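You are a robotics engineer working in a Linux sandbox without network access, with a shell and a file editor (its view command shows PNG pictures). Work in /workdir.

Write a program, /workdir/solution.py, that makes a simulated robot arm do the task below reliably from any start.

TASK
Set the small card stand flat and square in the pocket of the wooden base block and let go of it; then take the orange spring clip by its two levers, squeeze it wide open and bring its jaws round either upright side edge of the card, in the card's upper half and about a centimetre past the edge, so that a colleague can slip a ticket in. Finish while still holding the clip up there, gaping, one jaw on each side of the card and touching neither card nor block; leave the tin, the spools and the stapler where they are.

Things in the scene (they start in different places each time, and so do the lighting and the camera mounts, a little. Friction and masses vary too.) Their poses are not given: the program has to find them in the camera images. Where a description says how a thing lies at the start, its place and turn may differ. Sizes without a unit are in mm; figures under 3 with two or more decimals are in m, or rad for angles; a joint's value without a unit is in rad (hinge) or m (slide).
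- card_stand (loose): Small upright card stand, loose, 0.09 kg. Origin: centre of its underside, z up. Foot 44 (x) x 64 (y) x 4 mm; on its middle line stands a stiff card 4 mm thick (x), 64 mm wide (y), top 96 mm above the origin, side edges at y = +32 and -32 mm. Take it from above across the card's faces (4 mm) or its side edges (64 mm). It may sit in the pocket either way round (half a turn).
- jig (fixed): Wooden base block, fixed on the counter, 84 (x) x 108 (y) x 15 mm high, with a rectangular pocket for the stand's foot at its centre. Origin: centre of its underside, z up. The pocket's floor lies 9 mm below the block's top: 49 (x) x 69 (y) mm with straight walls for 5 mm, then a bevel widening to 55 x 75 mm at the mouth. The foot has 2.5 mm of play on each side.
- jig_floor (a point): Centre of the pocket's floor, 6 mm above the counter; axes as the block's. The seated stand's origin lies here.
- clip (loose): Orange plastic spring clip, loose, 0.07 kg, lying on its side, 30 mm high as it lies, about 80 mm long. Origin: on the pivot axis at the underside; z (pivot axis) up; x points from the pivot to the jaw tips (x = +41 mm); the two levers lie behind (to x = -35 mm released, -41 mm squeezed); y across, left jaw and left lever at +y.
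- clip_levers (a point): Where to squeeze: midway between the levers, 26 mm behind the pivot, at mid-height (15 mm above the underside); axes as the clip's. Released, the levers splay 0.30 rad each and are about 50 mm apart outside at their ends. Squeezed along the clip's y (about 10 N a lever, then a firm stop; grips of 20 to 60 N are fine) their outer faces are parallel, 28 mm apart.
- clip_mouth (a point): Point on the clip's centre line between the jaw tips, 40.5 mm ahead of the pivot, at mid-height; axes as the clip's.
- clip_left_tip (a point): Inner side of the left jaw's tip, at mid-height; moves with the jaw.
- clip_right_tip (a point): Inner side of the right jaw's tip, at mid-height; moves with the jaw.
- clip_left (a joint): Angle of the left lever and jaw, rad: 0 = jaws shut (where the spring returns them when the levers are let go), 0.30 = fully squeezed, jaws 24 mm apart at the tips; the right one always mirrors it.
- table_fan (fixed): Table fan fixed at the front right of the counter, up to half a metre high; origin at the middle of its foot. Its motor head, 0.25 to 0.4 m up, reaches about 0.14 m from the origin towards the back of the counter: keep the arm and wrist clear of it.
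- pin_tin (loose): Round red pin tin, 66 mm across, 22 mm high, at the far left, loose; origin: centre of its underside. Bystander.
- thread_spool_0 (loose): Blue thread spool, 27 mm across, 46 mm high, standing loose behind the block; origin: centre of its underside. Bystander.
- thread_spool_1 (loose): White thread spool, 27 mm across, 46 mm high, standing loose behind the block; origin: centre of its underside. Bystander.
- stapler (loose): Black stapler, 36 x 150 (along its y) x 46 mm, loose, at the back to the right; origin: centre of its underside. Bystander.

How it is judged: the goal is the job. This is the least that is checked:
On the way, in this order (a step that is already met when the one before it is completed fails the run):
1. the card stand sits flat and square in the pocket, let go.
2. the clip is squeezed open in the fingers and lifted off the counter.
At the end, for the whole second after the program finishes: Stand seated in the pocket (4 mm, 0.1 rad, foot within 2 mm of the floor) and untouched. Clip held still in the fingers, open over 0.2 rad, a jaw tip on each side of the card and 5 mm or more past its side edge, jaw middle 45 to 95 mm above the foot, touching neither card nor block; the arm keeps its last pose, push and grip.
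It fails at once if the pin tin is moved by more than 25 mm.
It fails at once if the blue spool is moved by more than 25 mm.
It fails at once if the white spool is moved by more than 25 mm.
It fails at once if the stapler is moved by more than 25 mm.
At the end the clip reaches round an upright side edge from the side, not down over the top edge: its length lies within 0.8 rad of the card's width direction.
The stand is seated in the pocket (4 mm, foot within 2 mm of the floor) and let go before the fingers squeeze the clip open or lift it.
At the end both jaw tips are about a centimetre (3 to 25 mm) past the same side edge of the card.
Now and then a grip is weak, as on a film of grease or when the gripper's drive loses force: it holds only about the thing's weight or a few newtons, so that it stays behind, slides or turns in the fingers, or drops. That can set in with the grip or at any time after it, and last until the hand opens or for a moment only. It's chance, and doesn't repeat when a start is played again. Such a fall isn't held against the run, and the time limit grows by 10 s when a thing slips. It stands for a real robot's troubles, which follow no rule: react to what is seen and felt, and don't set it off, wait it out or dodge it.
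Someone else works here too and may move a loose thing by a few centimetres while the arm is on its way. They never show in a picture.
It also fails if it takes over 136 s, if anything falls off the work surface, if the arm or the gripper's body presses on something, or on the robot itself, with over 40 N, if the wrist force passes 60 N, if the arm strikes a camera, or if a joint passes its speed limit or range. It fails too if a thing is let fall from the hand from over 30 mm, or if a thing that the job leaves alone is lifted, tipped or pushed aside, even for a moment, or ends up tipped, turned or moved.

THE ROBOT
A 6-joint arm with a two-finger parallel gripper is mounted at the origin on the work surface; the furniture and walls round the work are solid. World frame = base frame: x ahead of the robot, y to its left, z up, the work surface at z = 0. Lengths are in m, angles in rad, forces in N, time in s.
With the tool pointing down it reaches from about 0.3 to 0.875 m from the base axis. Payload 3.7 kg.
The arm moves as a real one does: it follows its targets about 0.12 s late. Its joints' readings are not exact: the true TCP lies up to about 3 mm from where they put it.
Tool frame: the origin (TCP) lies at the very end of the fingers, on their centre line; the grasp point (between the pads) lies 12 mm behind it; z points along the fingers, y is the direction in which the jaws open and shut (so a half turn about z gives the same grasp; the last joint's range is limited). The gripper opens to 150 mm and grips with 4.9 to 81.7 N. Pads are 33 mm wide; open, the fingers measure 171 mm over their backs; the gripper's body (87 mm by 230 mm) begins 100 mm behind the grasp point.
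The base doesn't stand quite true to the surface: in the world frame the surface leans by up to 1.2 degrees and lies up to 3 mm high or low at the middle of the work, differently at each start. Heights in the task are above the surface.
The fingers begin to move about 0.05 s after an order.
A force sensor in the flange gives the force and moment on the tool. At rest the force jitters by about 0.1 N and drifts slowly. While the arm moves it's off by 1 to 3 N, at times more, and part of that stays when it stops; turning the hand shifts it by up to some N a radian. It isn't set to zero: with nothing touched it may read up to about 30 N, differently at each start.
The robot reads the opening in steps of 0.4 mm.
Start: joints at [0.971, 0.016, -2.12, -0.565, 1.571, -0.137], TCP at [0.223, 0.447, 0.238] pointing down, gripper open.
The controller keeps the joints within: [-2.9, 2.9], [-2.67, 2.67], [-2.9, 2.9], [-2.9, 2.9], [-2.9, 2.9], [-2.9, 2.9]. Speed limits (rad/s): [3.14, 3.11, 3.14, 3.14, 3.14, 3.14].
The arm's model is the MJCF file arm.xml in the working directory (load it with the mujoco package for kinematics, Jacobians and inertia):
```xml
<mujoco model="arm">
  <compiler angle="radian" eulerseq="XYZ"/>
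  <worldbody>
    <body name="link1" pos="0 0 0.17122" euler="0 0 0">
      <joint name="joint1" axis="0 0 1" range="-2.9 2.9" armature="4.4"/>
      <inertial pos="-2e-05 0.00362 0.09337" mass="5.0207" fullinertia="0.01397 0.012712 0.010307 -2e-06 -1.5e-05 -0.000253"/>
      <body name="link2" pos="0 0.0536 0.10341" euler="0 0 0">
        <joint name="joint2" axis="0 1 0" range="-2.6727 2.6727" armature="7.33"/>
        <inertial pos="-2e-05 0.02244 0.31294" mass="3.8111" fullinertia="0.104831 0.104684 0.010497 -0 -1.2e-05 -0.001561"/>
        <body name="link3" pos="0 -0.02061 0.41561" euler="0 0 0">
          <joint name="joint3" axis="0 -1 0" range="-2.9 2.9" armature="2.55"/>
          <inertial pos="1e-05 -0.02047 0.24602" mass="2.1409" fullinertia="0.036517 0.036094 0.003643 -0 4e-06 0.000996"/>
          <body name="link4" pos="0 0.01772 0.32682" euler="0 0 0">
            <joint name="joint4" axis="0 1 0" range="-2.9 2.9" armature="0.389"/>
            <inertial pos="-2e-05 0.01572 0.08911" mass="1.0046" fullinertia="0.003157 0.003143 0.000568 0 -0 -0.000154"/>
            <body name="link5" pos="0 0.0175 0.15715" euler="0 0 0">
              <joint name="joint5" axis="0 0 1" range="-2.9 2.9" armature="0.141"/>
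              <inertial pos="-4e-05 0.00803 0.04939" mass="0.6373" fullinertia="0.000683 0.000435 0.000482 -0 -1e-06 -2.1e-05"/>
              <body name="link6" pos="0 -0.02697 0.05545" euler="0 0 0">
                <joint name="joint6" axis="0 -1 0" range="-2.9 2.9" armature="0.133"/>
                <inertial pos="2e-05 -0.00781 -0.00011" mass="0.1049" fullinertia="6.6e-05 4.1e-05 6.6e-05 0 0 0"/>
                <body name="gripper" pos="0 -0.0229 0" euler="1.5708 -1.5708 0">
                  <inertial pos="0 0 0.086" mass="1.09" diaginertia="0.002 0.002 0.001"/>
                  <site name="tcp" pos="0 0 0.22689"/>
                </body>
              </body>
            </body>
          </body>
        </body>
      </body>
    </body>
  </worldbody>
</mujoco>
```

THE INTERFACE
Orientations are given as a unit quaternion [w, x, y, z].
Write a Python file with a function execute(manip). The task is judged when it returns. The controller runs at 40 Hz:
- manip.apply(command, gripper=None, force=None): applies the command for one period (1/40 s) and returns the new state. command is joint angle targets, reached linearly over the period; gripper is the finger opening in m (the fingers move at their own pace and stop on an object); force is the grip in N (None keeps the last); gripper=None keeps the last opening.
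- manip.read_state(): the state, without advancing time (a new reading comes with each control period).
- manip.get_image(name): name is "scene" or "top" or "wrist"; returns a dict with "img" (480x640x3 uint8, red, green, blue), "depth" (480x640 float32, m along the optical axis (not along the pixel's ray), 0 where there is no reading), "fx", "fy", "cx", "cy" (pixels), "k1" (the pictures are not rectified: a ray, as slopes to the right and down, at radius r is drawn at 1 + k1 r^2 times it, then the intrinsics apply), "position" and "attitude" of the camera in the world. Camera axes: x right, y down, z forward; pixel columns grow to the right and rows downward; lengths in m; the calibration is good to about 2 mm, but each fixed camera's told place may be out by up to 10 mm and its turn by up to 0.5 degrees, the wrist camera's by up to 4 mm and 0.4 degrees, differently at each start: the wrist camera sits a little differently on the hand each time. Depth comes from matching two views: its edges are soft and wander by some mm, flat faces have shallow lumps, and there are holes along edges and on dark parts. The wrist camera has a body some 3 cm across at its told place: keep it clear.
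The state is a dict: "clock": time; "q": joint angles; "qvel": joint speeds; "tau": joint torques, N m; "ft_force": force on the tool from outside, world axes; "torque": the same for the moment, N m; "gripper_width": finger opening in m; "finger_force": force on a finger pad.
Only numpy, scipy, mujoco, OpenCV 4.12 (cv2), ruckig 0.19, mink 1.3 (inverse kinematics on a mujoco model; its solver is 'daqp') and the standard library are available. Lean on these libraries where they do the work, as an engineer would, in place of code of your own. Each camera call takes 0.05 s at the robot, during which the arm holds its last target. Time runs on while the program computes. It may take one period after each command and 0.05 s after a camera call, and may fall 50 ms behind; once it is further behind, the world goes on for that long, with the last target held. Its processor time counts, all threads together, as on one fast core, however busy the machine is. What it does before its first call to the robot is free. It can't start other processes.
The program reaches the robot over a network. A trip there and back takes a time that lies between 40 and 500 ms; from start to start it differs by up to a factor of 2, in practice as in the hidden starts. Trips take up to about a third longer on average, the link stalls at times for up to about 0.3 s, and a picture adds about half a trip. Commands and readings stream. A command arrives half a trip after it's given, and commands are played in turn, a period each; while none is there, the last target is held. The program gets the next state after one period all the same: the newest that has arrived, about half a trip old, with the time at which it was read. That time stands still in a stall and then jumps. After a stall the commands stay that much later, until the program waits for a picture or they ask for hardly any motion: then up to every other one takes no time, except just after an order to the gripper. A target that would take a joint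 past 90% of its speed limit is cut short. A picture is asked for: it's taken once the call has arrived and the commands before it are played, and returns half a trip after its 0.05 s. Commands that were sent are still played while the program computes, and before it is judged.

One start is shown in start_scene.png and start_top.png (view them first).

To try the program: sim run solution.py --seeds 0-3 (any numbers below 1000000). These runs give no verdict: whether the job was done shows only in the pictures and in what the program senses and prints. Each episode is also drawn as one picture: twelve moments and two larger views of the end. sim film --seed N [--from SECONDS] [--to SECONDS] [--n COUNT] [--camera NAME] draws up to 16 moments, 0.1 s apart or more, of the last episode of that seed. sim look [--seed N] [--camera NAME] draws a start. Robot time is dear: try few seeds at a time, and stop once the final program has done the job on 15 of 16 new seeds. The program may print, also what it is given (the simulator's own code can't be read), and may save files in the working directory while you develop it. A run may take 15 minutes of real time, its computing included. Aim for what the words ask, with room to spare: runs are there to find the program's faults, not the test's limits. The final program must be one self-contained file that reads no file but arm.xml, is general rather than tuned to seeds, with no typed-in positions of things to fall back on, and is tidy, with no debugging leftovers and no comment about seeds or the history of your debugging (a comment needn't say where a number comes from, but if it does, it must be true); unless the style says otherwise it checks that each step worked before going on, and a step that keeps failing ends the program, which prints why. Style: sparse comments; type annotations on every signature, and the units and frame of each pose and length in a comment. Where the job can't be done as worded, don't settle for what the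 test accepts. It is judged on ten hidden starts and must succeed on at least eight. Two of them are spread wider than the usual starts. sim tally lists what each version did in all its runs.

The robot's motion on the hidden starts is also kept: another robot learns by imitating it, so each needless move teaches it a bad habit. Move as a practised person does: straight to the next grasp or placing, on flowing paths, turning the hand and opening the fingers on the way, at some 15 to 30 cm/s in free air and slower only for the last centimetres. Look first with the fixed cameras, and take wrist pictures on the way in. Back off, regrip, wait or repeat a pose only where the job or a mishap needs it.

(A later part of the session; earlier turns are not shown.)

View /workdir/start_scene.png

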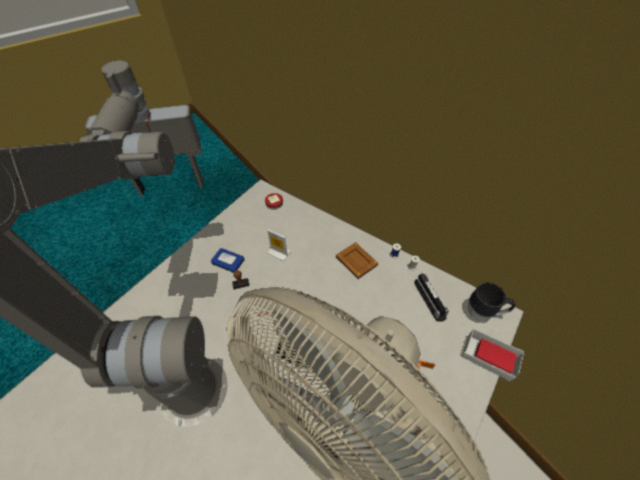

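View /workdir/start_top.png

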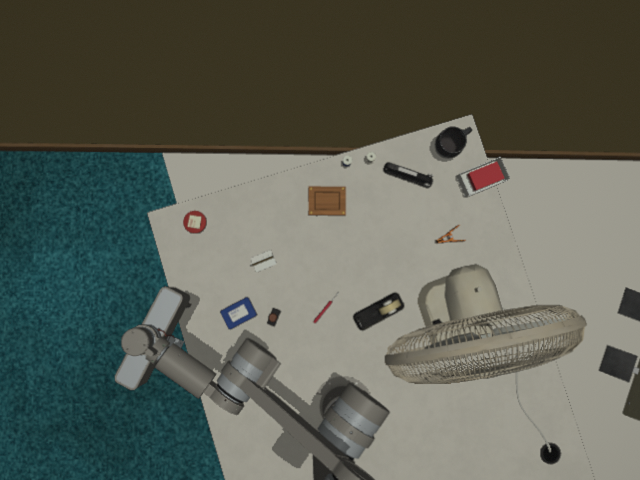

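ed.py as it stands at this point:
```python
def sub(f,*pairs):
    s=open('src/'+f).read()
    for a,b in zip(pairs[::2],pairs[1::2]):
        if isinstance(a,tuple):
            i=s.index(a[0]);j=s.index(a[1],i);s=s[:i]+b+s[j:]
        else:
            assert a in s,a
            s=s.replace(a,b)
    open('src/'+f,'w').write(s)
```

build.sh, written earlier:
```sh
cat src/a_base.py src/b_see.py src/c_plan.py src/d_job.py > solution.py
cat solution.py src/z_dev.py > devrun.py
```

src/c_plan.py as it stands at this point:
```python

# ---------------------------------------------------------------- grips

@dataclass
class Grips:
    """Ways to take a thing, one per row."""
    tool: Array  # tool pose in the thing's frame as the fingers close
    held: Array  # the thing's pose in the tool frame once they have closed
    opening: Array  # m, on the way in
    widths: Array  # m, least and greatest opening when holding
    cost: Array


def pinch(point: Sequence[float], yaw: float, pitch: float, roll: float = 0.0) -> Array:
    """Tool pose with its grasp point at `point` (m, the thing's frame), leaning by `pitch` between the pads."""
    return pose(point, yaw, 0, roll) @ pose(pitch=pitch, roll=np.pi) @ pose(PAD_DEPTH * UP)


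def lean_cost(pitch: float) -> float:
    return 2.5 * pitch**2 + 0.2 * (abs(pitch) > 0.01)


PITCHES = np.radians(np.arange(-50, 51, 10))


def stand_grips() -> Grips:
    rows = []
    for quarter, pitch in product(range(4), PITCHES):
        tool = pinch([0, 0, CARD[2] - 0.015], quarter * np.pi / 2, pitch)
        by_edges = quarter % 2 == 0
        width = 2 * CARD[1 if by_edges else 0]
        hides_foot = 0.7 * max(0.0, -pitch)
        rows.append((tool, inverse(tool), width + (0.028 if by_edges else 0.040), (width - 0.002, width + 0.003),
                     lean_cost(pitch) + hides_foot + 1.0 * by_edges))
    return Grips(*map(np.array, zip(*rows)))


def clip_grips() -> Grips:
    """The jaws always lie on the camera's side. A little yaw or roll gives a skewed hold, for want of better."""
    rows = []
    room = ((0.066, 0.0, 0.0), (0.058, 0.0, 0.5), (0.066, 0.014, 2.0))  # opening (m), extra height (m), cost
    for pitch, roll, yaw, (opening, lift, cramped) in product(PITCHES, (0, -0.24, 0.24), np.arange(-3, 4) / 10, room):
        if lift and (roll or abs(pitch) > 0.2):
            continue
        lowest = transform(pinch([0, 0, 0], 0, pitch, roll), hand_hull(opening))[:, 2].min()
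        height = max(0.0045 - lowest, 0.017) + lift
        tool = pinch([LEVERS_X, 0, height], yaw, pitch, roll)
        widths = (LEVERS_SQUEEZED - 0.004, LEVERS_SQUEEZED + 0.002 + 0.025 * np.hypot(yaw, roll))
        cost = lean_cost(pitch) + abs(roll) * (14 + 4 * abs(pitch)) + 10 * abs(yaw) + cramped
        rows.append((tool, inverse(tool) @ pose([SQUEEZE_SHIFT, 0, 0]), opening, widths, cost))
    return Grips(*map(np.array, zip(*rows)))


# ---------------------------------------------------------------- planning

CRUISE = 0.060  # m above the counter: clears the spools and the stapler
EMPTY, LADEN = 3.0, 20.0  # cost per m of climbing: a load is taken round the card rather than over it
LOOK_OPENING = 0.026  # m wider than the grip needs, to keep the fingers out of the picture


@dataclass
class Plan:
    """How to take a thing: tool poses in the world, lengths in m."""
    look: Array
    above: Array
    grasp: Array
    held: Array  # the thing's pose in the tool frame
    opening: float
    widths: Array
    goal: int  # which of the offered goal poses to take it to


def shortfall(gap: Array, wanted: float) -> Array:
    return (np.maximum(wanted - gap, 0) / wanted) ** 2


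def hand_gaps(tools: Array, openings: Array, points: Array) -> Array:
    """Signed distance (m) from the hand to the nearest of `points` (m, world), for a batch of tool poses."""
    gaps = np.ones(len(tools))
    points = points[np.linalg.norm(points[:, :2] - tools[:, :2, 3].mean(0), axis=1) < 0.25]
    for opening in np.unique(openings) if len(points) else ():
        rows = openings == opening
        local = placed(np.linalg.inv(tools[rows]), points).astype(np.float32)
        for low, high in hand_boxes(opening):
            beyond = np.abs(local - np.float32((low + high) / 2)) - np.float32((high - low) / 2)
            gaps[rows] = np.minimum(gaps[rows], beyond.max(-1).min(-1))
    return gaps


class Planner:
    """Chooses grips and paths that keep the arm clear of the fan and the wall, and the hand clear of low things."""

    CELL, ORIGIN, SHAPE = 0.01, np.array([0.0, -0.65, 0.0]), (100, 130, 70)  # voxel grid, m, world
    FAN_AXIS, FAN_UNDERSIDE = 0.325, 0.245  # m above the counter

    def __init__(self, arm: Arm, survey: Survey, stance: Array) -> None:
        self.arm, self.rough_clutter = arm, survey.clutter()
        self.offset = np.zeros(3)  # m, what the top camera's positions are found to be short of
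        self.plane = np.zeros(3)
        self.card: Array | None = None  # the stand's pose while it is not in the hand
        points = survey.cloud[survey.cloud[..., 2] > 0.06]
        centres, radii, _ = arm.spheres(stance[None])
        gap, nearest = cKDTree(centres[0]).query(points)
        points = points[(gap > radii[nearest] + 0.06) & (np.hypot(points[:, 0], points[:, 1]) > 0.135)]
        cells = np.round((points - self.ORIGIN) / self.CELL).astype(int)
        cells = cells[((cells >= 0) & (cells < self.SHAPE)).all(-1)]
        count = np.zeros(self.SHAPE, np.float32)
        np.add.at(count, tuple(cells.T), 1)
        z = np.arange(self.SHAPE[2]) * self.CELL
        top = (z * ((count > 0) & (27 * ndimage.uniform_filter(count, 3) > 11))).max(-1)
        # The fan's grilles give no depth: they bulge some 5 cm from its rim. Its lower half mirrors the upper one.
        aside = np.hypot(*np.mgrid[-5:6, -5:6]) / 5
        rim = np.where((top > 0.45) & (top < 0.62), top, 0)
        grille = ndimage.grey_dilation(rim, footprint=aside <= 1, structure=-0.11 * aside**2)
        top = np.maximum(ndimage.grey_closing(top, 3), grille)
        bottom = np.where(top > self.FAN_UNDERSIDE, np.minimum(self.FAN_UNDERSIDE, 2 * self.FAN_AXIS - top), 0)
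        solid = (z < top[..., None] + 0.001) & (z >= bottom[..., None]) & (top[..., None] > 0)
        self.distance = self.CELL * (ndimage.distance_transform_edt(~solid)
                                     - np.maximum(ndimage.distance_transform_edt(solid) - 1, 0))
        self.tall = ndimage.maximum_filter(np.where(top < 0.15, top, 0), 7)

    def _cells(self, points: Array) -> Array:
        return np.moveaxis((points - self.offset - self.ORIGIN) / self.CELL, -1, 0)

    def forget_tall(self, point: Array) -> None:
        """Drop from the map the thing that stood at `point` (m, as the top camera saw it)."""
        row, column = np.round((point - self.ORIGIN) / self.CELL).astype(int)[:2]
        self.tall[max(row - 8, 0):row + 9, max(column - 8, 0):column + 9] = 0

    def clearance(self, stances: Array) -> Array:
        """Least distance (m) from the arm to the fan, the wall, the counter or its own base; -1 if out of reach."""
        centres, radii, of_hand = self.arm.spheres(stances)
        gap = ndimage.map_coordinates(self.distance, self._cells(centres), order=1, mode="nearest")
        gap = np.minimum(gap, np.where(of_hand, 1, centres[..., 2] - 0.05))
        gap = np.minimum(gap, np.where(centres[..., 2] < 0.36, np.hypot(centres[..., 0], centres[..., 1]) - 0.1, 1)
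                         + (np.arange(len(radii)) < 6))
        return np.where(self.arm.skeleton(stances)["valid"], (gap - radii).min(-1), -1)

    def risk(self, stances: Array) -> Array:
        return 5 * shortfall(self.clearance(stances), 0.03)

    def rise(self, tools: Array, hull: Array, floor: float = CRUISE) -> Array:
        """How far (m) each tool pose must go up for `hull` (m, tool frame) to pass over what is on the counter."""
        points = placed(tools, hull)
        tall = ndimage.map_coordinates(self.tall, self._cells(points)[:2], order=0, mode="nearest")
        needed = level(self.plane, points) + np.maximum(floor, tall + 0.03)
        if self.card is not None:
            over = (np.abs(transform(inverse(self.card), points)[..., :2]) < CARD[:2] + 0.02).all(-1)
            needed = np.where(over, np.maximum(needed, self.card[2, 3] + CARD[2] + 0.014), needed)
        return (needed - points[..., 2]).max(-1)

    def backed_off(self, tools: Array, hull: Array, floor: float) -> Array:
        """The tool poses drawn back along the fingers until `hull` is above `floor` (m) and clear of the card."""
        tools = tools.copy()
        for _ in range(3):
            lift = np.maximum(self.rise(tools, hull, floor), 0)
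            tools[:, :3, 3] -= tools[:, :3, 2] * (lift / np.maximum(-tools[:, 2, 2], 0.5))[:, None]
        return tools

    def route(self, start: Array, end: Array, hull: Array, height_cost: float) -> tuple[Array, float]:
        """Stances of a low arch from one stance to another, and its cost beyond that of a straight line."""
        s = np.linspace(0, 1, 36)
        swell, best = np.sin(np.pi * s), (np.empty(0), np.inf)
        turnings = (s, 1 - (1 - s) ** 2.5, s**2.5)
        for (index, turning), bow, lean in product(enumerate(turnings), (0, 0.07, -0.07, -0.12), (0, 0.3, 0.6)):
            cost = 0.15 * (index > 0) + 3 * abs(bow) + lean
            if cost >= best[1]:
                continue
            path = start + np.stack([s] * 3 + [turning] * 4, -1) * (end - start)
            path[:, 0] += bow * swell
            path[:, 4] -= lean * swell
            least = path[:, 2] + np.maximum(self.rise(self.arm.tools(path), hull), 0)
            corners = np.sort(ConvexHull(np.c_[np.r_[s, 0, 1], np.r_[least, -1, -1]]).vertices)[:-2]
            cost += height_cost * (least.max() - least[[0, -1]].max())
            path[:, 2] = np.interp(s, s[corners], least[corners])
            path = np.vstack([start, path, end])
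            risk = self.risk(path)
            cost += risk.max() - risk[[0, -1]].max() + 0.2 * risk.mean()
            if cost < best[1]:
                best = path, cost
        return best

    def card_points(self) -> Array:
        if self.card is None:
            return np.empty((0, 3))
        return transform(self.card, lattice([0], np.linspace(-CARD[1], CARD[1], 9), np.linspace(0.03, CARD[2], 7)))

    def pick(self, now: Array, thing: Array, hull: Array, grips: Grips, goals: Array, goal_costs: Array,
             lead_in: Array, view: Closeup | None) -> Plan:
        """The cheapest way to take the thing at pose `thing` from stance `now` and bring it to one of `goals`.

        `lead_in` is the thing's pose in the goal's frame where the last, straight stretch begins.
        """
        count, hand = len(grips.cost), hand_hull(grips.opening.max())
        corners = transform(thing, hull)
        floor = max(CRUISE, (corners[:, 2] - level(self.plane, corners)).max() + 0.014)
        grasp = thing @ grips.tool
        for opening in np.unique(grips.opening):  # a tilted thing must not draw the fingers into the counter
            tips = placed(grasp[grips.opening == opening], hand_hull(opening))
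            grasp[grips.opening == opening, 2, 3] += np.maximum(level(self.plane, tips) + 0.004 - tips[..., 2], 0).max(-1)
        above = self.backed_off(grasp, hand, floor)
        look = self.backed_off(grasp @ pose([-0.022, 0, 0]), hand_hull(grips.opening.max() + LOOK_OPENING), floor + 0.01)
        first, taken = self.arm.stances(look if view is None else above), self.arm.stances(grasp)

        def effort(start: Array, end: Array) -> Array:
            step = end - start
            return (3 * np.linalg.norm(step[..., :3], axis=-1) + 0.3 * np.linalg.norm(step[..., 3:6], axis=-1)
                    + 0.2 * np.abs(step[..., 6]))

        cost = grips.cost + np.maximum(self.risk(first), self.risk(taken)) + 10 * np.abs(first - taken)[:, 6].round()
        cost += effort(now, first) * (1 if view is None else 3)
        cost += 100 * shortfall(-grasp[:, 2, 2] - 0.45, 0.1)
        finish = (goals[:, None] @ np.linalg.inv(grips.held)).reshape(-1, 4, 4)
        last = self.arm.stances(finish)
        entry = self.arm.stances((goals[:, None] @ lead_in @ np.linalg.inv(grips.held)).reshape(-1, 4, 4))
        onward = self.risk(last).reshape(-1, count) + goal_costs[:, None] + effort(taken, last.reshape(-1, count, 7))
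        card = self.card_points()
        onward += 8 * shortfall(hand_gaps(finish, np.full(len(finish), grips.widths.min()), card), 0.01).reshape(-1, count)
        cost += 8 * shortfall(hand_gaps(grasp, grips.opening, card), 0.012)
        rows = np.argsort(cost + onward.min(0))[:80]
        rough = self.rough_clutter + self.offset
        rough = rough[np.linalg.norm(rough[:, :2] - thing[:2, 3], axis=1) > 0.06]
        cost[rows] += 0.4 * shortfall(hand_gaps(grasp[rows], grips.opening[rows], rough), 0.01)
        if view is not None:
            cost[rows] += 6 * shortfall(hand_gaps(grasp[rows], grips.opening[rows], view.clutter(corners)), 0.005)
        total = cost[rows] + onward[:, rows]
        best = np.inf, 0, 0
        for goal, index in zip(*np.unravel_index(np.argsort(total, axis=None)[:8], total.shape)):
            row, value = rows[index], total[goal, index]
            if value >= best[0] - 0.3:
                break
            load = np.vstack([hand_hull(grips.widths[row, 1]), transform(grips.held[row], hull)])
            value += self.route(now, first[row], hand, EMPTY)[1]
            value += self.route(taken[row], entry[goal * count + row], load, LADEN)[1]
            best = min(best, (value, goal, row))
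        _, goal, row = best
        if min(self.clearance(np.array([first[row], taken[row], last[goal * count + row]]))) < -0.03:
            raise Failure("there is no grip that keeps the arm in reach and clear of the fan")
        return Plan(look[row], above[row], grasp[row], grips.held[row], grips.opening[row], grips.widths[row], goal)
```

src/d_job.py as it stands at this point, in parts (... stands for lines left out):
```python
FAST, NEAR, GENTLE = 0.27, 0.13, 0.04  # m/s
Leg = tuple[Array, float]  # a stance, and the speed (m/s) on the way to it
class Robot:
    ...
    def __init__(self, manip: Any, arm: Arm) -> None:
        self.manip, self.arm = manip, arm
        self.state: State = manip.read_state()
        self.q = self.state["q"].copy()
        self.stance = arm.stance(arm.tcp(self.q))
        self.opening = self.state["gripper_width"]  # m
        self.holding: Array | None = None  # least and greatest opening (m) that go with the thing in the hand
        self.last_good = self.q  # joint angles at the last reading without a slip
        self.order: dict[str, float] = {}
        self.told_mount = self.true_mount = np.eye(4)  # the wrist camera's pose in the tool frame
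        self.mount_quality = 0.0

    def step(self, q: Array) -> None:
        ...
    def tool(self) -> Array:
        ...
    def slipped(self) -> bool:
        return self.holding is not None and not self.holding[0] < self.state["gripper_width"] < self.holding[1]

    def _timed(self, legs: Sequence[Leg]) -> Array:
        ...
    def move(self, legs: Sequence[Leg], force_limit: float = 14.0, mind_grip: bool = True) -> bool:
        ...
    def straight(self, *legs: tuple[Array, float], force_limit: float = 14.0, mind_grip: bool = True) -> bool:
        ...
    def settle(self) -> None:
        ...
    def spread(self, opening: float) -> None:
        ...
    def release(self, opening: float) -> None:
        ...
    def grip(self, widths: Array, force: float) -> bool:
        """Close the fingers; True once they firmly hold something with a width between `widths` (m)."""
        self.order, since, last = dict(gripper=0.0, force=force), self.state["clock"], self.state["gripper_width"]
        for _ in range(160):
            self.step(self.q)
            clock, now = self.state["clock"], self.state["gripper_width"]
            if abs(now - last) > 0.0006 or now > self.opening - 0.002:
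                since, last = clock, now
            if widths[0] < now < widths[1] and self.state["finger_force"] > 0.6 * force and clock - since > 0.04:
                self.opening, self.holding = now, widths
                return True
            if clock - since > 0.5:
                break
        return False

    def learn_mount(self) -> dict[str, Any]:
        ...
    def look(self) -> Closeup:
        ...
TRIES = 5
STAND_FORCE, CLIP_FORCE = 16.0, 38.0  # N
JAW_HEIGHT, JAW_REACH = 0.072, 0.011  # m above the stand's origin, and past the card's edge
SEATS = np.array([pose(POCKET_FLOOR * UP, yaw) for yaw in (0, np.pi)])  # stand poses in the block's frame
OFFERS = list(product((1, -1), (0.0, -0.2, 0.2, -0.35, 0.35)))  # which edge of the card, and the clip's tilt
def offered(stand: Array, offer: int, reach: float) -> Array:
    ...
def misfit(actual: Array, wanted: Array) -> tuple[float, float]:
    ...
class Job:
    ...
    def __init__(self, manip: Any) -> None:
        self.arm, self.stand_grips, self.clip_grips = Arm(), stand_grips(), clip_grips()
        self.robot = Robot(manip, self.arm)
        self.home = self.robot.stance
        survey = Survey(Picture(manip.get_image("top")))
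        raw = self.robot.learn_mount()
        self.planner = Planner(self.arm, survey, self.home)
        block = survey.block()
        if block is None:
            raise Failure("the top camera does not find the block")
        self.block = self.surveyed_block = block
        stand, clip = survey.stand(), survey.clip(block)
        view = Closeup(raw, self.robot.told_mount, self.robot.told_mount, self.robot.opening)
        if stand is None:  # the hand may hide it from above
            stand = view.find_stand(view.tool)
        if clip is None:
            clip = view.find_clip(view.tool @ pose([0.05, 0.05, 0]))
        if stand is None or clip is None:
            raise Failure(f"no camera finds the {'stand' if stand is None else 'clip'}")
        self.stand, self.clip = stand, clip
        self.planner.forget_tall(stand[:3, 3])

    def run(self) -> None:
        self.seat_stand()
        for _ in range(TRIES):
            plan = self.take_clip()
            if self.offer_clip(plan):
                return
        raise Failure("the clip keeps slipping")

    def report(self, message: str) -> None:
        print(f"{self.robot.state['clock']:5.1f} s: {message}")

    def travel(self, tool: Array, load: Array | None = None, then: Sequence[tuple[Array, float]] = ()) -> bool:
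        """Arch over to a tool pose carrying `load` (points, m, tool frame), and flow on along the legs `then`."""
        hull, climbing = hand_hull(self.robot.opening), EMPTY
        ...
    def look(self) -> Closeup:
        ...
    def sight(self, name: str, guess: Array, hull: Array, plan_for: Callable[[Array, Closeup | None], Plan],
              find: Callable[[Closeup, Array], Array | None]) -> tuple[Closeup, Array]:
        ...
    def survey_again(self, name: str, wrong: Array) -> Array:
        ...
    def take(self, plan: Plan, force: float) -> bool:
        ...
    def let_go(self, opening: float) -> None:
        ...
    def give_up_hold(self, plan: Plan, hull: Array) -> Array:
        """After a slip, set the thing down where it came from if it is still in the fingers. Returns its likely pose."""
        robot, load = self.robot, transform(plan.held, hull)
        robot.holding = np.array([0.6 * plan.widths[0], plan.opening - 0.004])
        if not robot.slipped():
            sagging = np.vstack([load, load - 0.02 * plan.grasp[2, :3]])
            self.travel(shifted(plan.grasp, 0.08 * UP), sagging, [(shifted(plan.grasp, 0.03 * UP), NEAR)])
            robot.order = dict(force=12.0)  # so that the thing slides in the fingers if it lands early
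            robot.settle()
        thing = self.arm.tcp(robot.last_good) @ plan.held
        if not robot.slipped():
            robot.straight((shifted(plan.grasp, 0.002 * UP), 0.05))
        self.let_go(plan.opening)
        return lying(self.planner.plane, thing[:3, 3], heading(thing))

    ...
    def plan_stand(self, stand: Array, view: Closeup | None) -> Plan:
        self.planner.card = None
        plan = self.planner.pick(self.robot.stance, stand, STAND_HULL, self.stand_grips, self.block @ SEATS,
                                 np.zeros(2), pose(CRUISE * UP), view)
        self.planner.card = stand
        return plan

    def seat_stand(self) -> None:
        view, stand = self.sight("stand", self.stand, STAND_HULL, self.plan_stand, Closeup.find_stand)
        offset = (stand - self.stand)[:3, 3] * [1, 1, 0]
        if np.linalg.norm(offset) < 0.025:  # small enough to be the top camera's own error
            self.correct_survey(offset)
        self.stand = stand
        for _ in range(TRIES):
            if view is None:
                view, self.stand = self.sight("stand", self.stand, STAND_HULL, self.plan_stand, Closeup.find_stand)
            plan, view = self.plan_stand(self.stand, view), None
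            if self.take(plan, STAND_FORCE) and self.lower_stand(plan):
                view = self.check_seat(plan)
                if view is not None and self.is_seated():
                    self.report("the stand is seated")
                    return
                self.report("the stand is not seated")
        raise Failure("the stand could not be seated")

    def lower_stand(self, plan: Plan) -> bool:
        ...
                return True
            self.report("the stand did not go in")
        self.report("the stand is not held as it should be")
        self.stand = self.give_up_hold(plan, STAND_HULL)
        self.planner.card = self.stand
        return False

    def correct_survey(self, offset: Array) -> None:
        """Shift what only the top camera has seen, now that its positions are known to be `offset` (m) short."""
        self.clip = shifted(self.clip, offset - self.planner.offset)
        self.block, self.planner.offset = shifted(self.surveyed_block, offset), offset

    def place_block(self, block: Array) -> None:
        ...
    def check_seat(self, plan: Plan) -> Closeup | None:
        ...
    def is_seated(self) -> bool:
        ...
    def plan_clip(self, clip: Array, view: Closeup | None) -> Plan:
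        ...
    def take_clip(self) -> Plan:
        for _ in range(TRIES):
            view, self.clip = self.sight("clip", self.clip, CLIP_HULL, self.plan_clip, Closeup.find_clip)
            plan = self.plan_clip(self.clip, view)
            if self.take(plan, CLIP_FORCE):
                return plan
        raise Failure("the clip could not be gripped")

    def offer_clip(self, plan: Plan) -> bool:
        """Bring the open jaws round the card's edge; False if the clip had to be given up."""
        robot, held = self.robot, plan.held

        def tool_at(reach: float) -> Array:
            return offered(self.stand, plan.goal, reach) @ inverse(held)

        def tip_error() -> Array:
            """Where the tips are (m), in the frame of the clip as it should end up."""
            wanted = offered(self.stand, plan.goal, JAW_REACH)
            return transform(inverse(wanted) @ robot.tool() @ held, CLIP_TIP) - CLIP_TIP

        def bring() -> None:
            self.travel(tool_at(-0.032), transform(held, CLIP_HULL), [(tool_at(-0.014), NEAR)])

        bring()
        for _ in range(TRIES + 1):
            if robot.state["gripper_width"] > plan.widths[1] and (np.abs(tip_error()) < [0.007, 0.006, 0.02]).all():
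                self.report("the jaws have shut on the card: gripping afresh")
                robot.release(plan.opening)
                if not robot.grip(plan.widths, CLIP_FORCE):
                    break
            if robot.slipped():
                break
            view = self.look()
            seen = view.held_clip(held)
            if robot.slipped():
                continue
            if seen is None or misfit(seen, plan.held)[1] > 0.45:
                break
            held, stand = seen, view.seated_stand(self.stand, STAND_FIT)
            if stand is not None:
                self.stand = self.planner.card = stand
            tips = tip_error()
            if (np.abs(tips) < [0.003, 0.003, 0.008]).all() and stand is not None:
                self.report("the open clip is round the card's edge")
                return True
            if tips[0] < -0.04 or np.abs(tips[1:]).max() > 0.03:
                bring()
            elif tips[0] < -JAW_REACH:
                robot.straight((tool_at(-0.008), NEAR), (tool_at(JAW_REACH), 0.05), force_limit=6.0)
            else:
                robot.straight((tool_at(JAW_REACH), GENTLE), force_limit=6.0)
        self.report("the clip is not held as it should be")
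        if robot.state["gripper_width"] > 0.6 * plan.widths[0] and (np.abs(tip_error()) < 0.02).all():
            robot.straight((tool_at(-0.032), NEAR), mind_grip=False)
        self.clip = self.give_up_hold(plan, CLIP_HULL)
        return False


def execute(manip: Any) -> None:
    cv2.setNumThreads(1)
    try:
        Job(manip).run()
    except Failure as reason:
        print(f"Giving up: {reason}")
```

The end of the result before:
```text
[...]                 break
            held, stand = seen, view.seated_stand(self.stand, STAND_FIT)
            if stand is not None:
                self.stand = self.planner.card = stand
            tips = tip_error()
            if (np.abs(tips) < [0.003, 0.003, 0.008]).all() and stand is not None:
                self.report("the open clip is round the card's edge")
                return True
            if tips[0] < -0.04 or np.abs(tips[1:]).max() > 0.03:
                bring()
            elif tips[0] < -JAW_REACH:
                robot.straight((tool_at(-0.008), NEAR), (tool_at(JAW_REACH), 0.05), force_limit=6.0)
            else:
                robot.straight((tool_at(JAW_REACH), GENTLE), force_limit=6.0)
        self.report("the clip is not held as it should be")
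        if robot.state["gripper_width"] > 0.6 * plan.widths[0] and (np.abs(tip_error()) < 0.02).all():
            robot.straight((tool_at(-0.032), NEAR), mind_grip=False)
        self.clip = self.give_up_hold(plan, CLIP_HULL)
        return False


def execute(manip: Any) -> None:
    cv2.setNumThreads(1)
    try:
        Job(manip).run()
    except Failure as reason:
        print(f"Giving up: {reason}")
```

```bash
cd /workdir; python - <<'E'
from ed import sub
sub('c_plan.py',"CARD[2] - 0.015]","CARD[2] - 0.019]")
sub('d_job.py',
'''        self.holding: Array | None = None  # least and greatest opening (m) that go with the thing in the hand
''','''        self.holding: Array | None = None  # least and greatest opening (m) that go with the thing in the hand
        self.firm = 0.0  # N, the least finger force of a sound hold
''',
'''        return self.holding is not None and not self.holding[0] < self.state["gripper_width"] < self.holding[1]
''','''        if self.holding is None:
            return False
        return not self.holding[0] < self.state["gripper_width"] < self.holding[1] or self.state["finger_force"] < self.firm
''',
"self.opening, self.holding = now, widths","self.opening, self.holding, self.firm = now, widths, 0.5 * force",
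"robot.holding = np.array([0.6 * plan.widths[0], plan.opening - 0.004])","robot.holding, robot.firm = np.array([0.6 * plan.widths[0], plan.opening - 0.004]), 0.0",
("    def run(self)","    def report"),'''    def run(self) -> None:
        for _ in range(TRIES):
            if not self.seated:
                self.seat_stand()
            if self.offer_clip(self.take_clip()):
                return
        raise Failure("the clip could not be held round the card")

''',
"        self.stand, self.clip = stand, clip\n","        self.stand, self.clip = stand, clip\n        self.stand_measured = self.seated = False\n",
("    def seat_stand","    def correct_survey"),'''    def sight_stand(self) -> Closeup:
        view, stand = self.sight("stand", self.stand, STAND_HULL, self.plan_stand, Closeup.find_stand)
        offset = (stand - self.stand)[:3, 3] * [1, 1, 0]
        if not self.stand_measured and np.linalg.norm(offset) < 0.025:  # small enough to be the top camera's own error
            self.correct_survey(offset)
        self.stand = self.planner.card = stand
        self.stand_measured = True
        return view

    def seat_stand(self) -> None:
        view = None
        for _ in range(TRIES + 1):
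            view = view or self.sight_stand()
            if self.is_seated():
                self.seated = True
                self.report("the stand is seated")
                return
            plan, view = self.plan_stand(self.stand, view), None
            if self.take(plan, STAND_FORCE) and self.lower_stand(plan):
                view = self.check_seat(plan)
        raise Failure("the stand could not be seated")

    def hover(self, seat: Array, load: Array) -> Array:
        """Tool pose just above `seat`, moved back if the hand would hide the block from its camera."""
        tool = shifted(seat, 0.026 * UP)
        hidden = max(0.0, -0.01 - transform(inverse(tool), self.block[:3, 3])[0])
        tool = tool @ pose([-hidden, 0, 0])
        return shifted(tool, max(0.0, self.planner.rise(tool[None], load, 0.032 + 0.6 * hidden)[0]) * UP)

    def lower_stand(self, plan: Plan) -> bool:
        """Carry the stand to the block and lower it into the pocket; False if it had to be given up on the way."""
        robot, held = self.robot, plan.held
        self.planner.card = None
        for _ in range(3):
            load = transform(held, STAND_HULL)
            arrived = self.travel(self.hover(self.block @ SEATS[plan.goal] @ inverse(held), load), load)
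            if robot.slipped():
                break
            view = self.look()
            held = view.held_stand(held) if view.opening > plan.widths[0] else None
            if held is None:
                break
            block = view.find_block(self.block) if arrived else None
            if block is None:
                continue
            self.place_block(block)
            self.stand = block @ SEATS[plan.goal]
            seat = shifted(self.stand @ inverse(held), 0.0004 * UP)
            over = min(max(robot.tool()[2, 3] - seat[2, 3] - 0.008, 0.018), 0.045)
            robot.straight((shifted(seat, over * UP), NEAR), (shifted(seat, 0.013 * UP), NEAR), (seat, GENTLE),
                           force_limit=8.0)
            if robot.tool()[2, 3] - seat[2, 3] < (0.02 if robot.slipped() else 0.004):
                return True
            self.report("the stand did not go in")
        self.report("the stand is not held as it should be")
        self.stand = self.planner.card = self.give_up_hold(plan, STAND_HULL)
        return False

''',
("    def offer_clip","def execute"),'''    def tip_error(self, plan: Plan, clip: Array) -> Array:
        """How far (m) the tips of a clip at pose `clip` are from their goal: ahead, to the left, above."""
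        return transform(inverse(offered(self.stand, plan.goal, JAW_REACH)) @ clip, CLIP_TIP) - CLIP_TIP

    def shut_on_card(self, plan: Plan, held: Array) -> bool:
        """Whether the spring overcame the fingers while the card was between the jaws."""
        then = self.tip_error(plan, self.arm.tcp(self.robot.last_good) @ held)
        return self.robot.state["gripper_width"] > plan.widths[1] and bool((np.abs(then) < [0.007, 0.006, 0.02]).all())

    def offer_clip(self, plan: Plan) -> bool:
        """Bring the open jaws round the card's edge; False if the clip had to be given up."""
        robot, held, regripped = self.robot, plan.held, False

        def tool_at(reach: float) -> Array:
            return offered(self.stand, plan.goal, reach) @ inverse(held)

        for _ in range(TRIES + 2):
            tips = self.tip_error(plan, robot.tool() @ held)
            if tips[0] < -0.04 or np.abs(tips[1:]).max() > 0.03 or tips[0] > 0.02:
                self.travel(tool_at(-0.032), transform(held, CLIP_HULL), [(tool_at(-0.014), NEAR)])
            if self.shut_on_card(plan, held):
                self.report("the jaws have shut on the card: gripping afresh")
                robot.release(plan.opening)
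                regripped = robot.grip(plan.widths, CLIP_FORCE)
                if not regripped:
                    break
            if robot.slipped():
                break
            view = self.look()
            if robot.slipped():
                continue
            seen, stand = view.held_clip(held), view.seated_stand(self.stand, 0.5)
            if seen is None or (misfit(seen, held) > np.array([0.008, 0.2]) * (1 + regripped)).any():
                break
            if stand is None:
                self.report("the stand is no longer seen in the pocket")
                self.seated = False
                break
            held, regripped = seen, False
            self.stand = self.planner.card = stand
            tips = self.tip_error(plan, view.tool @ held)
            if (np.abs(tips) < [0.003, 0.003, 0.008]).all():
                self.report("the open clip is round the card's edge")
                return True
            if tips[0] > -JAW_REACH and np.abs(tips[1:]).max() < 0.03:
                robot.straight((tool_at(JAW_REACH), GENTLE), force_limit=6.0)
            elif tips[0] > -0.04 and np.abs(tips[1:]).max() < 0.03:
                robot.straight((tool_at(-0.008), NEAR), (tool_at(JAW_REACH), 0.05), force_limit=6.0)
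        self.report("setting the clip down to take it afresh")
        if (np.abs(self.tip_error(plan, robot.tool() @ held)) < 0.02).all():
            robot.straight((tool_at(-0.032), NEAR), mind_grip=False)
        self.clip = self.give_up_hold(plan, CLIP_HULL)
        return False


''')
sub('d_job.py',"if tips[0] < -0.04 or np.abs(tips[1:]).max() > 0.03 or tips[0] > 0.02:","if not lined_up(self.tip_error(plan, robot.tool() @ held)):",
"        for _ in range(TRIES + 2):\n            tips = self.tip_error(plan, robot.tool() @ held)\n","        for _ in range(TRIES + 2):\n",
'''        def tool_at(reach''','''        def lined_up(tips: Array) -> bool:
            return -0.04 < tips[0] < 0.01 and np.abs(tips[1:]).max() < 0.02

        def tool_at(reach''',
'''            if tips[0] > -JAW_REACH and np.abs(tips[1:]).max() < 0.03:
                robot.straight((tool_at(JAW_REACH), GENTLE), force_limit=6.0)
            elif tips[0] > -0.04 and np.abs(tips[1:]).max() < 0.03:
                robot.straight((tool_at(-0.008), NEAR), (tool_at(JAW_REACH), 0.05), force_limit=6.0)
''','''            if lined_up(tips):
                mouth = [(tool_at(-0.008), NEAR)] if tips[0] < -JAW_REACH else []
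                robot.straight(*mouth, (tool_at(JAW_REACH), 0.05), force_limit=6.0)
''',
"            if not lined_up(self.tip_error(plan, robot.tool() @ held)):","            if not lined_up(self.tip_error(plan, robot.tool() @ held)) or misfit(robot.tool(), tool_at(0))[1] > 0.3:",
"            if lined_up(tips):","            if lined_up(tips) and misfit(robot.tool(), tool_at(0))[1] <= 0.3:",
)
sub('d_job.py',
'''        def lined_up(tips: Array) -> bool:
            return -0.04 < tips[0] < 0.01 and np.abs(tips[1:]).max() < 0.02

''','',
'''        for _ in range(TRIES + 2):
''','''        def lined_up() -> bool:
            ahead, *aside = self.tip_error(plan, robot.tool() @ held)
            return -0.04 < ahead < 0.01 and np.abs(aside).max() < 0.02 and misfit(robot.tool(), tool_at(0))[1] < 0.45

        for _ in range(TRIES + 2):
''',
"not lined_up(self.tip_error(plan, robot.tool() @ held)) or misfit(robot.tool(), tool_at(0))[1] > 0.3:","not lined_up():",
"lined_up(tips) and misfit(robot.tool(), tool_at(0))[1] <= 0.3:","lined_up():")
E
cat >> src/z_fault.py <<'E'
_gi=Tap.get_image
def gi(s,n):
    if FAULT[1]<0 and hasattr(s,'n'):
        s.g=getattr(s,'g',0)+1
        if s.g==-FAULT[1]: s.n=-1000;s.m.apply(REC['log'][-1][0],**FAULT[2]);print('   INJECT at picture');[s.m.apply(REC['log'][-1][0]) for _ in range(8)];s.n=1
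    return _gi(s,n)
Tap.get_image=gi
E
sh build.sh; mk(){ (cat devrun.py; echo "FAULT=$2"; cat src/z_fault.py) > $1; }
mk f1.py "(38.,55,dict(force=4.9))"; mk f2.py "(38.,-2,dict(force=4.9))"
sim run f1.py --seeds 3,12; sim run f2.py --seeds 13,14
```

```text
seed 3: ran (32.55 s, 1.93 s of it while the program computed)
  peaks (forces smoothed over 0.04 s; joint_speed as a share of its limit): {'wrist_N': 6.27, 'joint_speed': 0.54}; upsets: ['card_stand was moved 25 mm at 2.6 s']
  printed:
    data/r_1799218009.928.pkl
       pick ([1.571, 0.0, -0.0], np.int64(1), np.float64(0.044), [173.0, 168.0, 114.0]) 
       fingertips [1.4, 0.2, -2.2] [0.87]
       find_stand (([438.2, 329.2, -2.0], [-1.495, 0.004, 0.021]), 'd', [-9.8, 26.8, -2.0]) [0.69]
       is_seated ([-133.8, 247.2, -2.0], [-1.495, 0.004, 0.021]) 
       pick ([1.571, 0.0, -0.0], np.int64(1), np.float64(0.044), [176.0, 171.0, 114.0]) 
       grip (True, 5.9917, 0.0049, 16.0) 
       held_stand ([0.3, -1.2, -0.7], [-0.007, 0.005, 0.01]) [0.78]
       find_block (([576.4, 93.7, -0.8], [0.081, -0.024, -0.001]), 'd', [4.4, 11.7, -0.8]) [0.82]
       find_block (([576.2, 93.4, -0.7], [0.082, -0.024, 0.0]), 'd', [-0.2, -0.2, 0.1]) [0.81]
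       seated_stand (([577.1, 94.2, 5.5], [-3.067, 0.028, -0.0]), 'd', [0.8, 0.5, 0.3]) [0.77]
       is_seated ([1.0, 0.6, 6.2], [3.135, 0.004, -0.0]) 
     11.7 s: the stand is seated
       pick ([0.0, 0.0, -0.0], np.int64(0), np.float64(0.066), [51.0, 48.0, 79.0]) 
       find_clip (([559.4, -111.2, -2.2], [-1.619, 0.002, 0.023]), 'd', [-1.8, -0.6, -2.2]) [0.92]
       pick ([-0.0, 0.0, -0.0], np.int64(0), np.float64(0.066), [44.0, 41.0, 79.0]) 
       grip (True, 16.2583, 0.0268, 37.9) 
       INJECT {'force': 4.9}
       STOP 17.4333 0.042713 4.899489702656865 [ 2.7 -2.5 -0.5] [ 0.569 -0.07   0.064  0.024  0.001 -1.     0.297]
     17.4 s: setting the clip down to take it afresh
       pick ([-0.0, 0.0, -0.0], np.int64(0), np.float64(0.066), [43.0, 40.0, 79.0]) 
       find_clip (([559.8, -110.5, -2.2], [-1.607, 0.002, 0.023]), 'd', [0.5, 5.3, -0.0]) [0.87]
       pick ([-0.0, 0.0, -0.0], np.int64(0), np.float64(0.066), [44.0, 41.0, 79.0]) 
       grip (True, 25.65, 0.0268, 37.7) 
       held_clip ([-0.7, -0.7, 0.6], [-0.015, 0.051, -0.005]) [0.81]
       seated_stand (([575.3, 90.5, 4.8], [-3.05, 0.009, 0.004]), 'd', [-1.7, -3.6, -0.7]) [0.71]
       held_clip ([-0.9, 0.1, -0.8], [0.003, 0.039, -0.002]) [0.79]
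       seated_stand (([576.8, 89.6, 4.6], [-3.041, 0.012, 0.008]), 'd', [1.5, -0.9, -0.2]) [0.71]
     30.9 s: the open clip is round the card's edge
seed 12: ran (40.5 s, 2.17 s of it while the program computed)
  peaks (forces smoothed over 0.04 s; joint_speed as a share of its limit): {'wrist_N': 5.98, 'joint_speed': 0.3}
  printed:
    data/r_1799218010.576.pkl
       pick ([1.571, 0.0, -0.0], np.int64(0), np.float64(0.044), [146.0, 144.0, 75.0]) 
       fingertips [2.5, -0.3, -3.0] [0.89]
       find_stand (([532.8, 335.4, -0.7], [-0.398, -0.014, -0.006]), 'd', [-0.2, -11.6, -0.7]) [0.72]
       is_seated ([-56.9, 226.2, -0.7], [-0.049, -0.014, -0.006]) 
       pick ([1.571, 0.0, -0.0], np.int64(0), np.float64(0.044), [154.0, 153.0, 77.0]) 
       grip (True, 5.5917, 0.0049, 16.0) 
       STOP 5.9583 0.004942 3.928171321749687 [ 2.7 10.9 -2.3] [ 0.532  0.336  0.08   0.011 -0.011 -1.    -0.712]
      6.0 s: the stand is not held as it should be
       STOP 6.9667 0.000353 0.0 [ 3.8 10.9 -1.3] [ 0.532  0.336  0.097  0.011 -0.011 -1.    -0.711]
       pick ([1.571, 0.0, -0.0], np.int64(0), np.float64(0.044), [154.0, 153.0, 77.0]) 
       find_stand (([531.6, 333.9, -0.7], [-0.404, -0.015, -0.006]), 'd', [0.3, -0.4, 0.0]) [0.75]
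       is_seated ([-57.5, 224.4, -0.7], [-0.055, -0.015, -0.006]) 
       pick ([1.571, 0.0, -0.0], np.int64(0), np.float64(0.044), [154.0, 153.0, 77.0]) 
       grip (True, 11.0083, 0.0049, 16.0) 
       STOP 11.375 0.004942 3.6007264629006386 [ 3.  10.3 -2. ] [ 0.531  0.335  0.076  0.011 -0.011 -1.    -0.707]
     11.4 s: the stand is not held as it should be
       STOP 12.4 0.000353 0.0 [ 2.8 11.  -1.2] [ 0.531  0.335  0.097  0.011 -0.011 -1.    -0.707]
       pick ([1.571, 0.0, -0.0], np.int64(0), np.float64(0.044), [154.0, 153.0, 77.0]) 
       find_stand (([530.4, 333.2, -0.7], [-0.394, -0.014, -0.006]), 'd', [0.0, 0.1, -0.0]) [0.74]
       is_seated ([-58.3, 223.4, -0.7], [-0.045, -0.014, -0.006]) 
       pick ([1.571, 0.0, -0.0], np.int64(0), np.float64(0.044), [154.0, 153.0, 77.0]) 
       grip (True, 16.55, 0.0049, 16.0) 
       held_stand ([-0.7, 0.5, -0.4], [0.002, 0.01, 0.005]) [0.76]
       find_block (([507.4, 101.8, 1.3], [-0.324, -0.013, -0.008]), 'd', [-1.4, -1.6, 1.3]) [0.85]
       find_block (([507.5, 101.8, 1.4], [-0.325, -0.012, -0.009]), 'd', [0.1, -0.0, 0.1]) [0.84]
       seated_stand (([507.5, 102.9, 7.3], [-0.319, -0.003, -0.008]), 'd', [0.1, 1.1, 0.0]) [0.78]
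       is_seated ([-0.3, 1.1, 5.9], [0.006, 0.009, 0.0]) 
     21.6 s: the stand is seated
       pick ([0.0, 0.524, -0.0], np.int64(5), np.float64(0.066), [55.0, 23.0, 118.0]) 
       find_clip (([516.0, -184.0, 5.2], [0.056, -0.012, -0.011]), 'd', [-0.5, 2.3, 5.2]) [0.83]
       pick ([-0.0, 0.524, -0.0], np.int64(5), np.float64(0.066), [55.0, 26.0, 118.0]) 
       grip (True, 26.2083, 0.0268, 38.0) 
       INJECT {'force': 4.9}
       STOP 27.375 0.042713 4.893201906234026 [ 3.1 10.8 -2.7] [ 0.469 -0.064  0.078 -0.231 -0.382 -0.864 -0.956]
     27.4 s: setting the clip down to take it afresh
       pick ([-0.0, 0.524, -0.0], np.int64(5), np.float64(0.066), [57.0, 29.0, 118.0]) 
       find_clip (([515.3, -184.0, 5.2], [0.061, -0.012, -0.011]), 'd', [-5.2, -0.6, -0.0]) [0.88]
       pick ([-0.0, 0.524, -0.0], np.int64(5), np.float64(0.066), [54.0, 25.0, 118.0]) 
       grip (True, 35.075, 0.0268, 38.0) 
       held_clip ([0.3, -0.1, -0.6], [-0.008, 0.006, 0.024]) [0.66]
       seated_stand (([508.3, 101.6, 8.4], [-0.319, -0.011, -0.01]), 'd', [0.8, -1.4, 1.1]) [0.86]
       held_clip ([0.8, 0.0, 1.0], [-0.001, -0.023, 0.004]) [0.61]
       seated_stand (([508.0, 101.3, 8.6], [-0.324, -0.01, -0.01]), 'd', [-0.3, -0.3, 0.2]) [0.81]
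     38.9 s: the open clip is round the card's edge
seed 3 drawn, picture: /workdir/pics/film_32_3.png
seed 12 drawn, picture: /workdir/pics/film_32_12.png
2 run
seed 13: ran (40.92 s, 2.73 s of it while the program computed)
  peaks (forces smoothed over 0.04 s; joint_speed as a share of its limit): {'wrist_N': 5.72, 'joint_speed': 0.51}; upsets: ['card_stand was moved 32 mm at 3.0 s']
  printed:
    data/r_1799218145.452.pkl
       pick ([-1.571, 0.0, -0.0], np.int64(0), np.float64(0.044), [157.0, 148.0, 121.0]) 
       fingertips [1.4, 2.4, -1.5] [0.66]
       find_stand (([527.8, 211.1, 1.8], [0.873, 0.008, 0.003]), 'd', [-27.1, -35.4, 1.8]) [0.74]
       is_seated ([-90.4, 103.0, 1.8], [1.047, 0.008, 0.003]) 
       pick ([-1.571, 0.0, -0.0], np.int64(0), np.float64(0.044), [143.0, 138.0, 121.0]) 
       grip (True, 6.4417, 0.0049, 16.0) 
       held_stand ([-0.4, 1.6, -1.1], [-0.004, -0.002, -0.0]) [0.83]
       find_block (([589.6, 87.7, -0.1], [-0.241, 0.013, -0.007]), 'd', [-9.4, -6.3, -0.1]) [0.77]
       fingertips [0.2, 0.1, -0.4] [0.57]
       find_block (([589.5, 87.5, -0.1], [-0.24, 0.014, -0.007]), 'd', [-0.1, -0.2, -0.0]) [0.74]
       seated_stand (([589.1, 86.9, 5.8], [-0.248, 0.014, -0.008]), 'd', [-0.6, -0.8, -0.1]) [0.83]
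       is_seated ([-0.3, -0.7, 5.9], [-0.008, 0.0, -0.0]) 
     11.6 s: the stand is seated
       pick ([0.1, -0.698, -0.0], np.int64(0), np.float64(0.066), [32.0, 30.0, 101.0]) 
       fingertips [-0.1, 0.0, 0.2] [0.7]
       find_clip (([449.6, -243.7, -0.4], [3.039, -0.019, -0.002]), 'd', [-1.9, -1.2, -0.4]) [0.79]
       pick ([0.0, -0.698, -0.0], np.int64(0), np.float64(0.066), [-1000.0, 33.0, 89.0]) 
       grip (True, 17.0583, 0.0265, 38.0) 
       held_clip ([2.2, 0.0, -3.1], [-0.008, -0.054, -0.001]) [0.7]
       seated_stand (([587.8, 87.7, 6.1], [-0.179, 0.012, -0.003]), 'd', [-1.3, 0.8, 0.3]) [0.62]
       INJECT at picture
     22.7 s: setting the clip down to take it afresh
       pick ([0.1, -0.698, -0.0], np.int64(0), np.float64(0.066), [38.0, 26.0, 119.0]) 
       find_clip (([449.8, -243.7, -0.4], [3.042, -0.019, -0.001]), 'd', [5.5, -1.2, -3.4]) [0.74]
       pick ([0.0, -0.698, -0.0], np.int64(0), np.float64(0.066), [-1000.0, 33.0, 105.0]) 
       grip (True, 33.8583, 0.0265, 38.0) 
       held_clip ([2.6, -0.2, -3.4], [-0.014, -0.062, -0.01]) [0.77]
       seated_stand (([587.3, 87.6, 6.6], [-0.1, 0.012, -0.005]), 'd', [-0.5, -0.2, 0.5]) [0.59]
       held_clip ([-0.1, -0.0, 0.3], [-0.002, -0.002, -0.001]) [0.76]
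       seated_stand (([589.0, 89.2, 6.2], [-0.158, 0.012, -0.004]), 'd', [1.6, 1.7, -0.4]) [0.55]
     39.2 s: the open clip is round the card's edge
seed 14: ran (38.23 s, 1.87 s of it while the program computed)
  peaks (forces smoothed over 0.04 s; joint_speed as a share of its limit): {'wrist_N': 5.87, 'joint_speed': 0.54}
  printed:
    data/r_1799218145.493.pkl
       pick ([-0.0, -0.175, -0.0], np.int64(1), np.float64(0.092), [51.0, 30.0, 36.0]) 
       fingertips [-0.1, 1.1, -1.2] [0.73]
       find_stand (([642.9, -194.8, 3.0], [-1.354, -0.016, 0.009]), 'd', [-1.6, -10.5, 3.0]) [0.83]
       is_seated ([97.8, -232.8, 3.0], [-1.703, -0.016, 0.009]) 
       pick ([0.0, -0.175, -0.0], np.int64(1), np.float64(0.092), [54.0, 35.0, 37.0]) 
       grip (True, 7.375, 0.0639, 16.0) 
       held_stand ([-1.5, 0.2, -0.6], [0.009, 0.017, 0.005]) [0.77]
       find_block (([476.3, -13.2, -0.1], [0.359, -0.001, -0.018]), 'd', [4.9, -3.7, -0.1]) [0.66]
       find_block (([476.3, -13.4, -0.1], [0.359, -0.001, -0.018]), 'd', [-0.0, -0.2, 0.0]) [0.73]
       seated_stand (([476.3, -13.4, 6.0], [-2.769, 0.011, 0.018]), 'd', [0.1, -0.3, 0.0]) [0.86]
       is_seated ([0.0, -0.2, 6.0], [-3.129, 0.01, -0.0]) 
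     12.8 s: the stand is seated
       pick ([0.0, -0.175, -0.0], np.int64(5), np.float64(0.066), [116.0, 150.0, 37.0]) 
       find_clip (([422.3, 399.6, -4.0], [1.128, 0.002, -0.011]), 'd', [3.0, 5.0, -4.0]) [0.78]
       pick ([0.0, -0.175, -0.0], np.int64(5), np.float64(0.066), [123.0, 150.0, 37.0]) 
       grip (True, 18.2833, 0.0268, 38.0) 
       held_clip ([-0.9, -0.2, 0.4], [0.003, 0.08, 0.001]) [0.76]
       seated_stand (([474.5, -10.7, 6.8], [-2.755, 0.016, 0.017]), 'd', [-1.9, 2.7, 0.8]) [0.78]
       INJECT at picture
     22.9 s: setting the clip down to take it afresh
       pick ([0.0, -0.175, -0.0], np.int64(5), np.float64(0.066), [127.0, 148.0, 35.0]) 
       find_clip (([422.0, 399.0, -4.0], [1.134, 0.003, -0.011]), 'd', [-3.0, -5.1, 1.7]) [0.78]
       pick ([0.0, -0.175, -0.0], np.int64(5), np.float64(0.066), [122.0, 150.0, 35.0]) 
       grip (True, 32.1333, 0.0268, 38.0) 
       held_clip ([-0.7, -0.2, 0.5], [0.004, 0.073, 0.003]) [0.76]
       seated_stand (([474.5, -11.7, 6.7], [-2.747, 0.013, 0.02]), 'd', [0.1, -1.0, -0.1]) [0.78]
       held_clip ([1.7, 0.0, -0.6], [-0.011, -0.072, -0.004]) [0.7]
       seated_stand (([472.7, -11.0, 6.5], [-2.748, 0.005, 0.018]), 'd', [-1.9, 0.7, -0.2]) [0.7]
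     36.5 s: the open clip is round the card's edge
seed 13 drawn, picture: /workdir/pics/film_34_13.png
seed 14 drawn, picture: /workdir/pics/film_34_14.png
2 run
```

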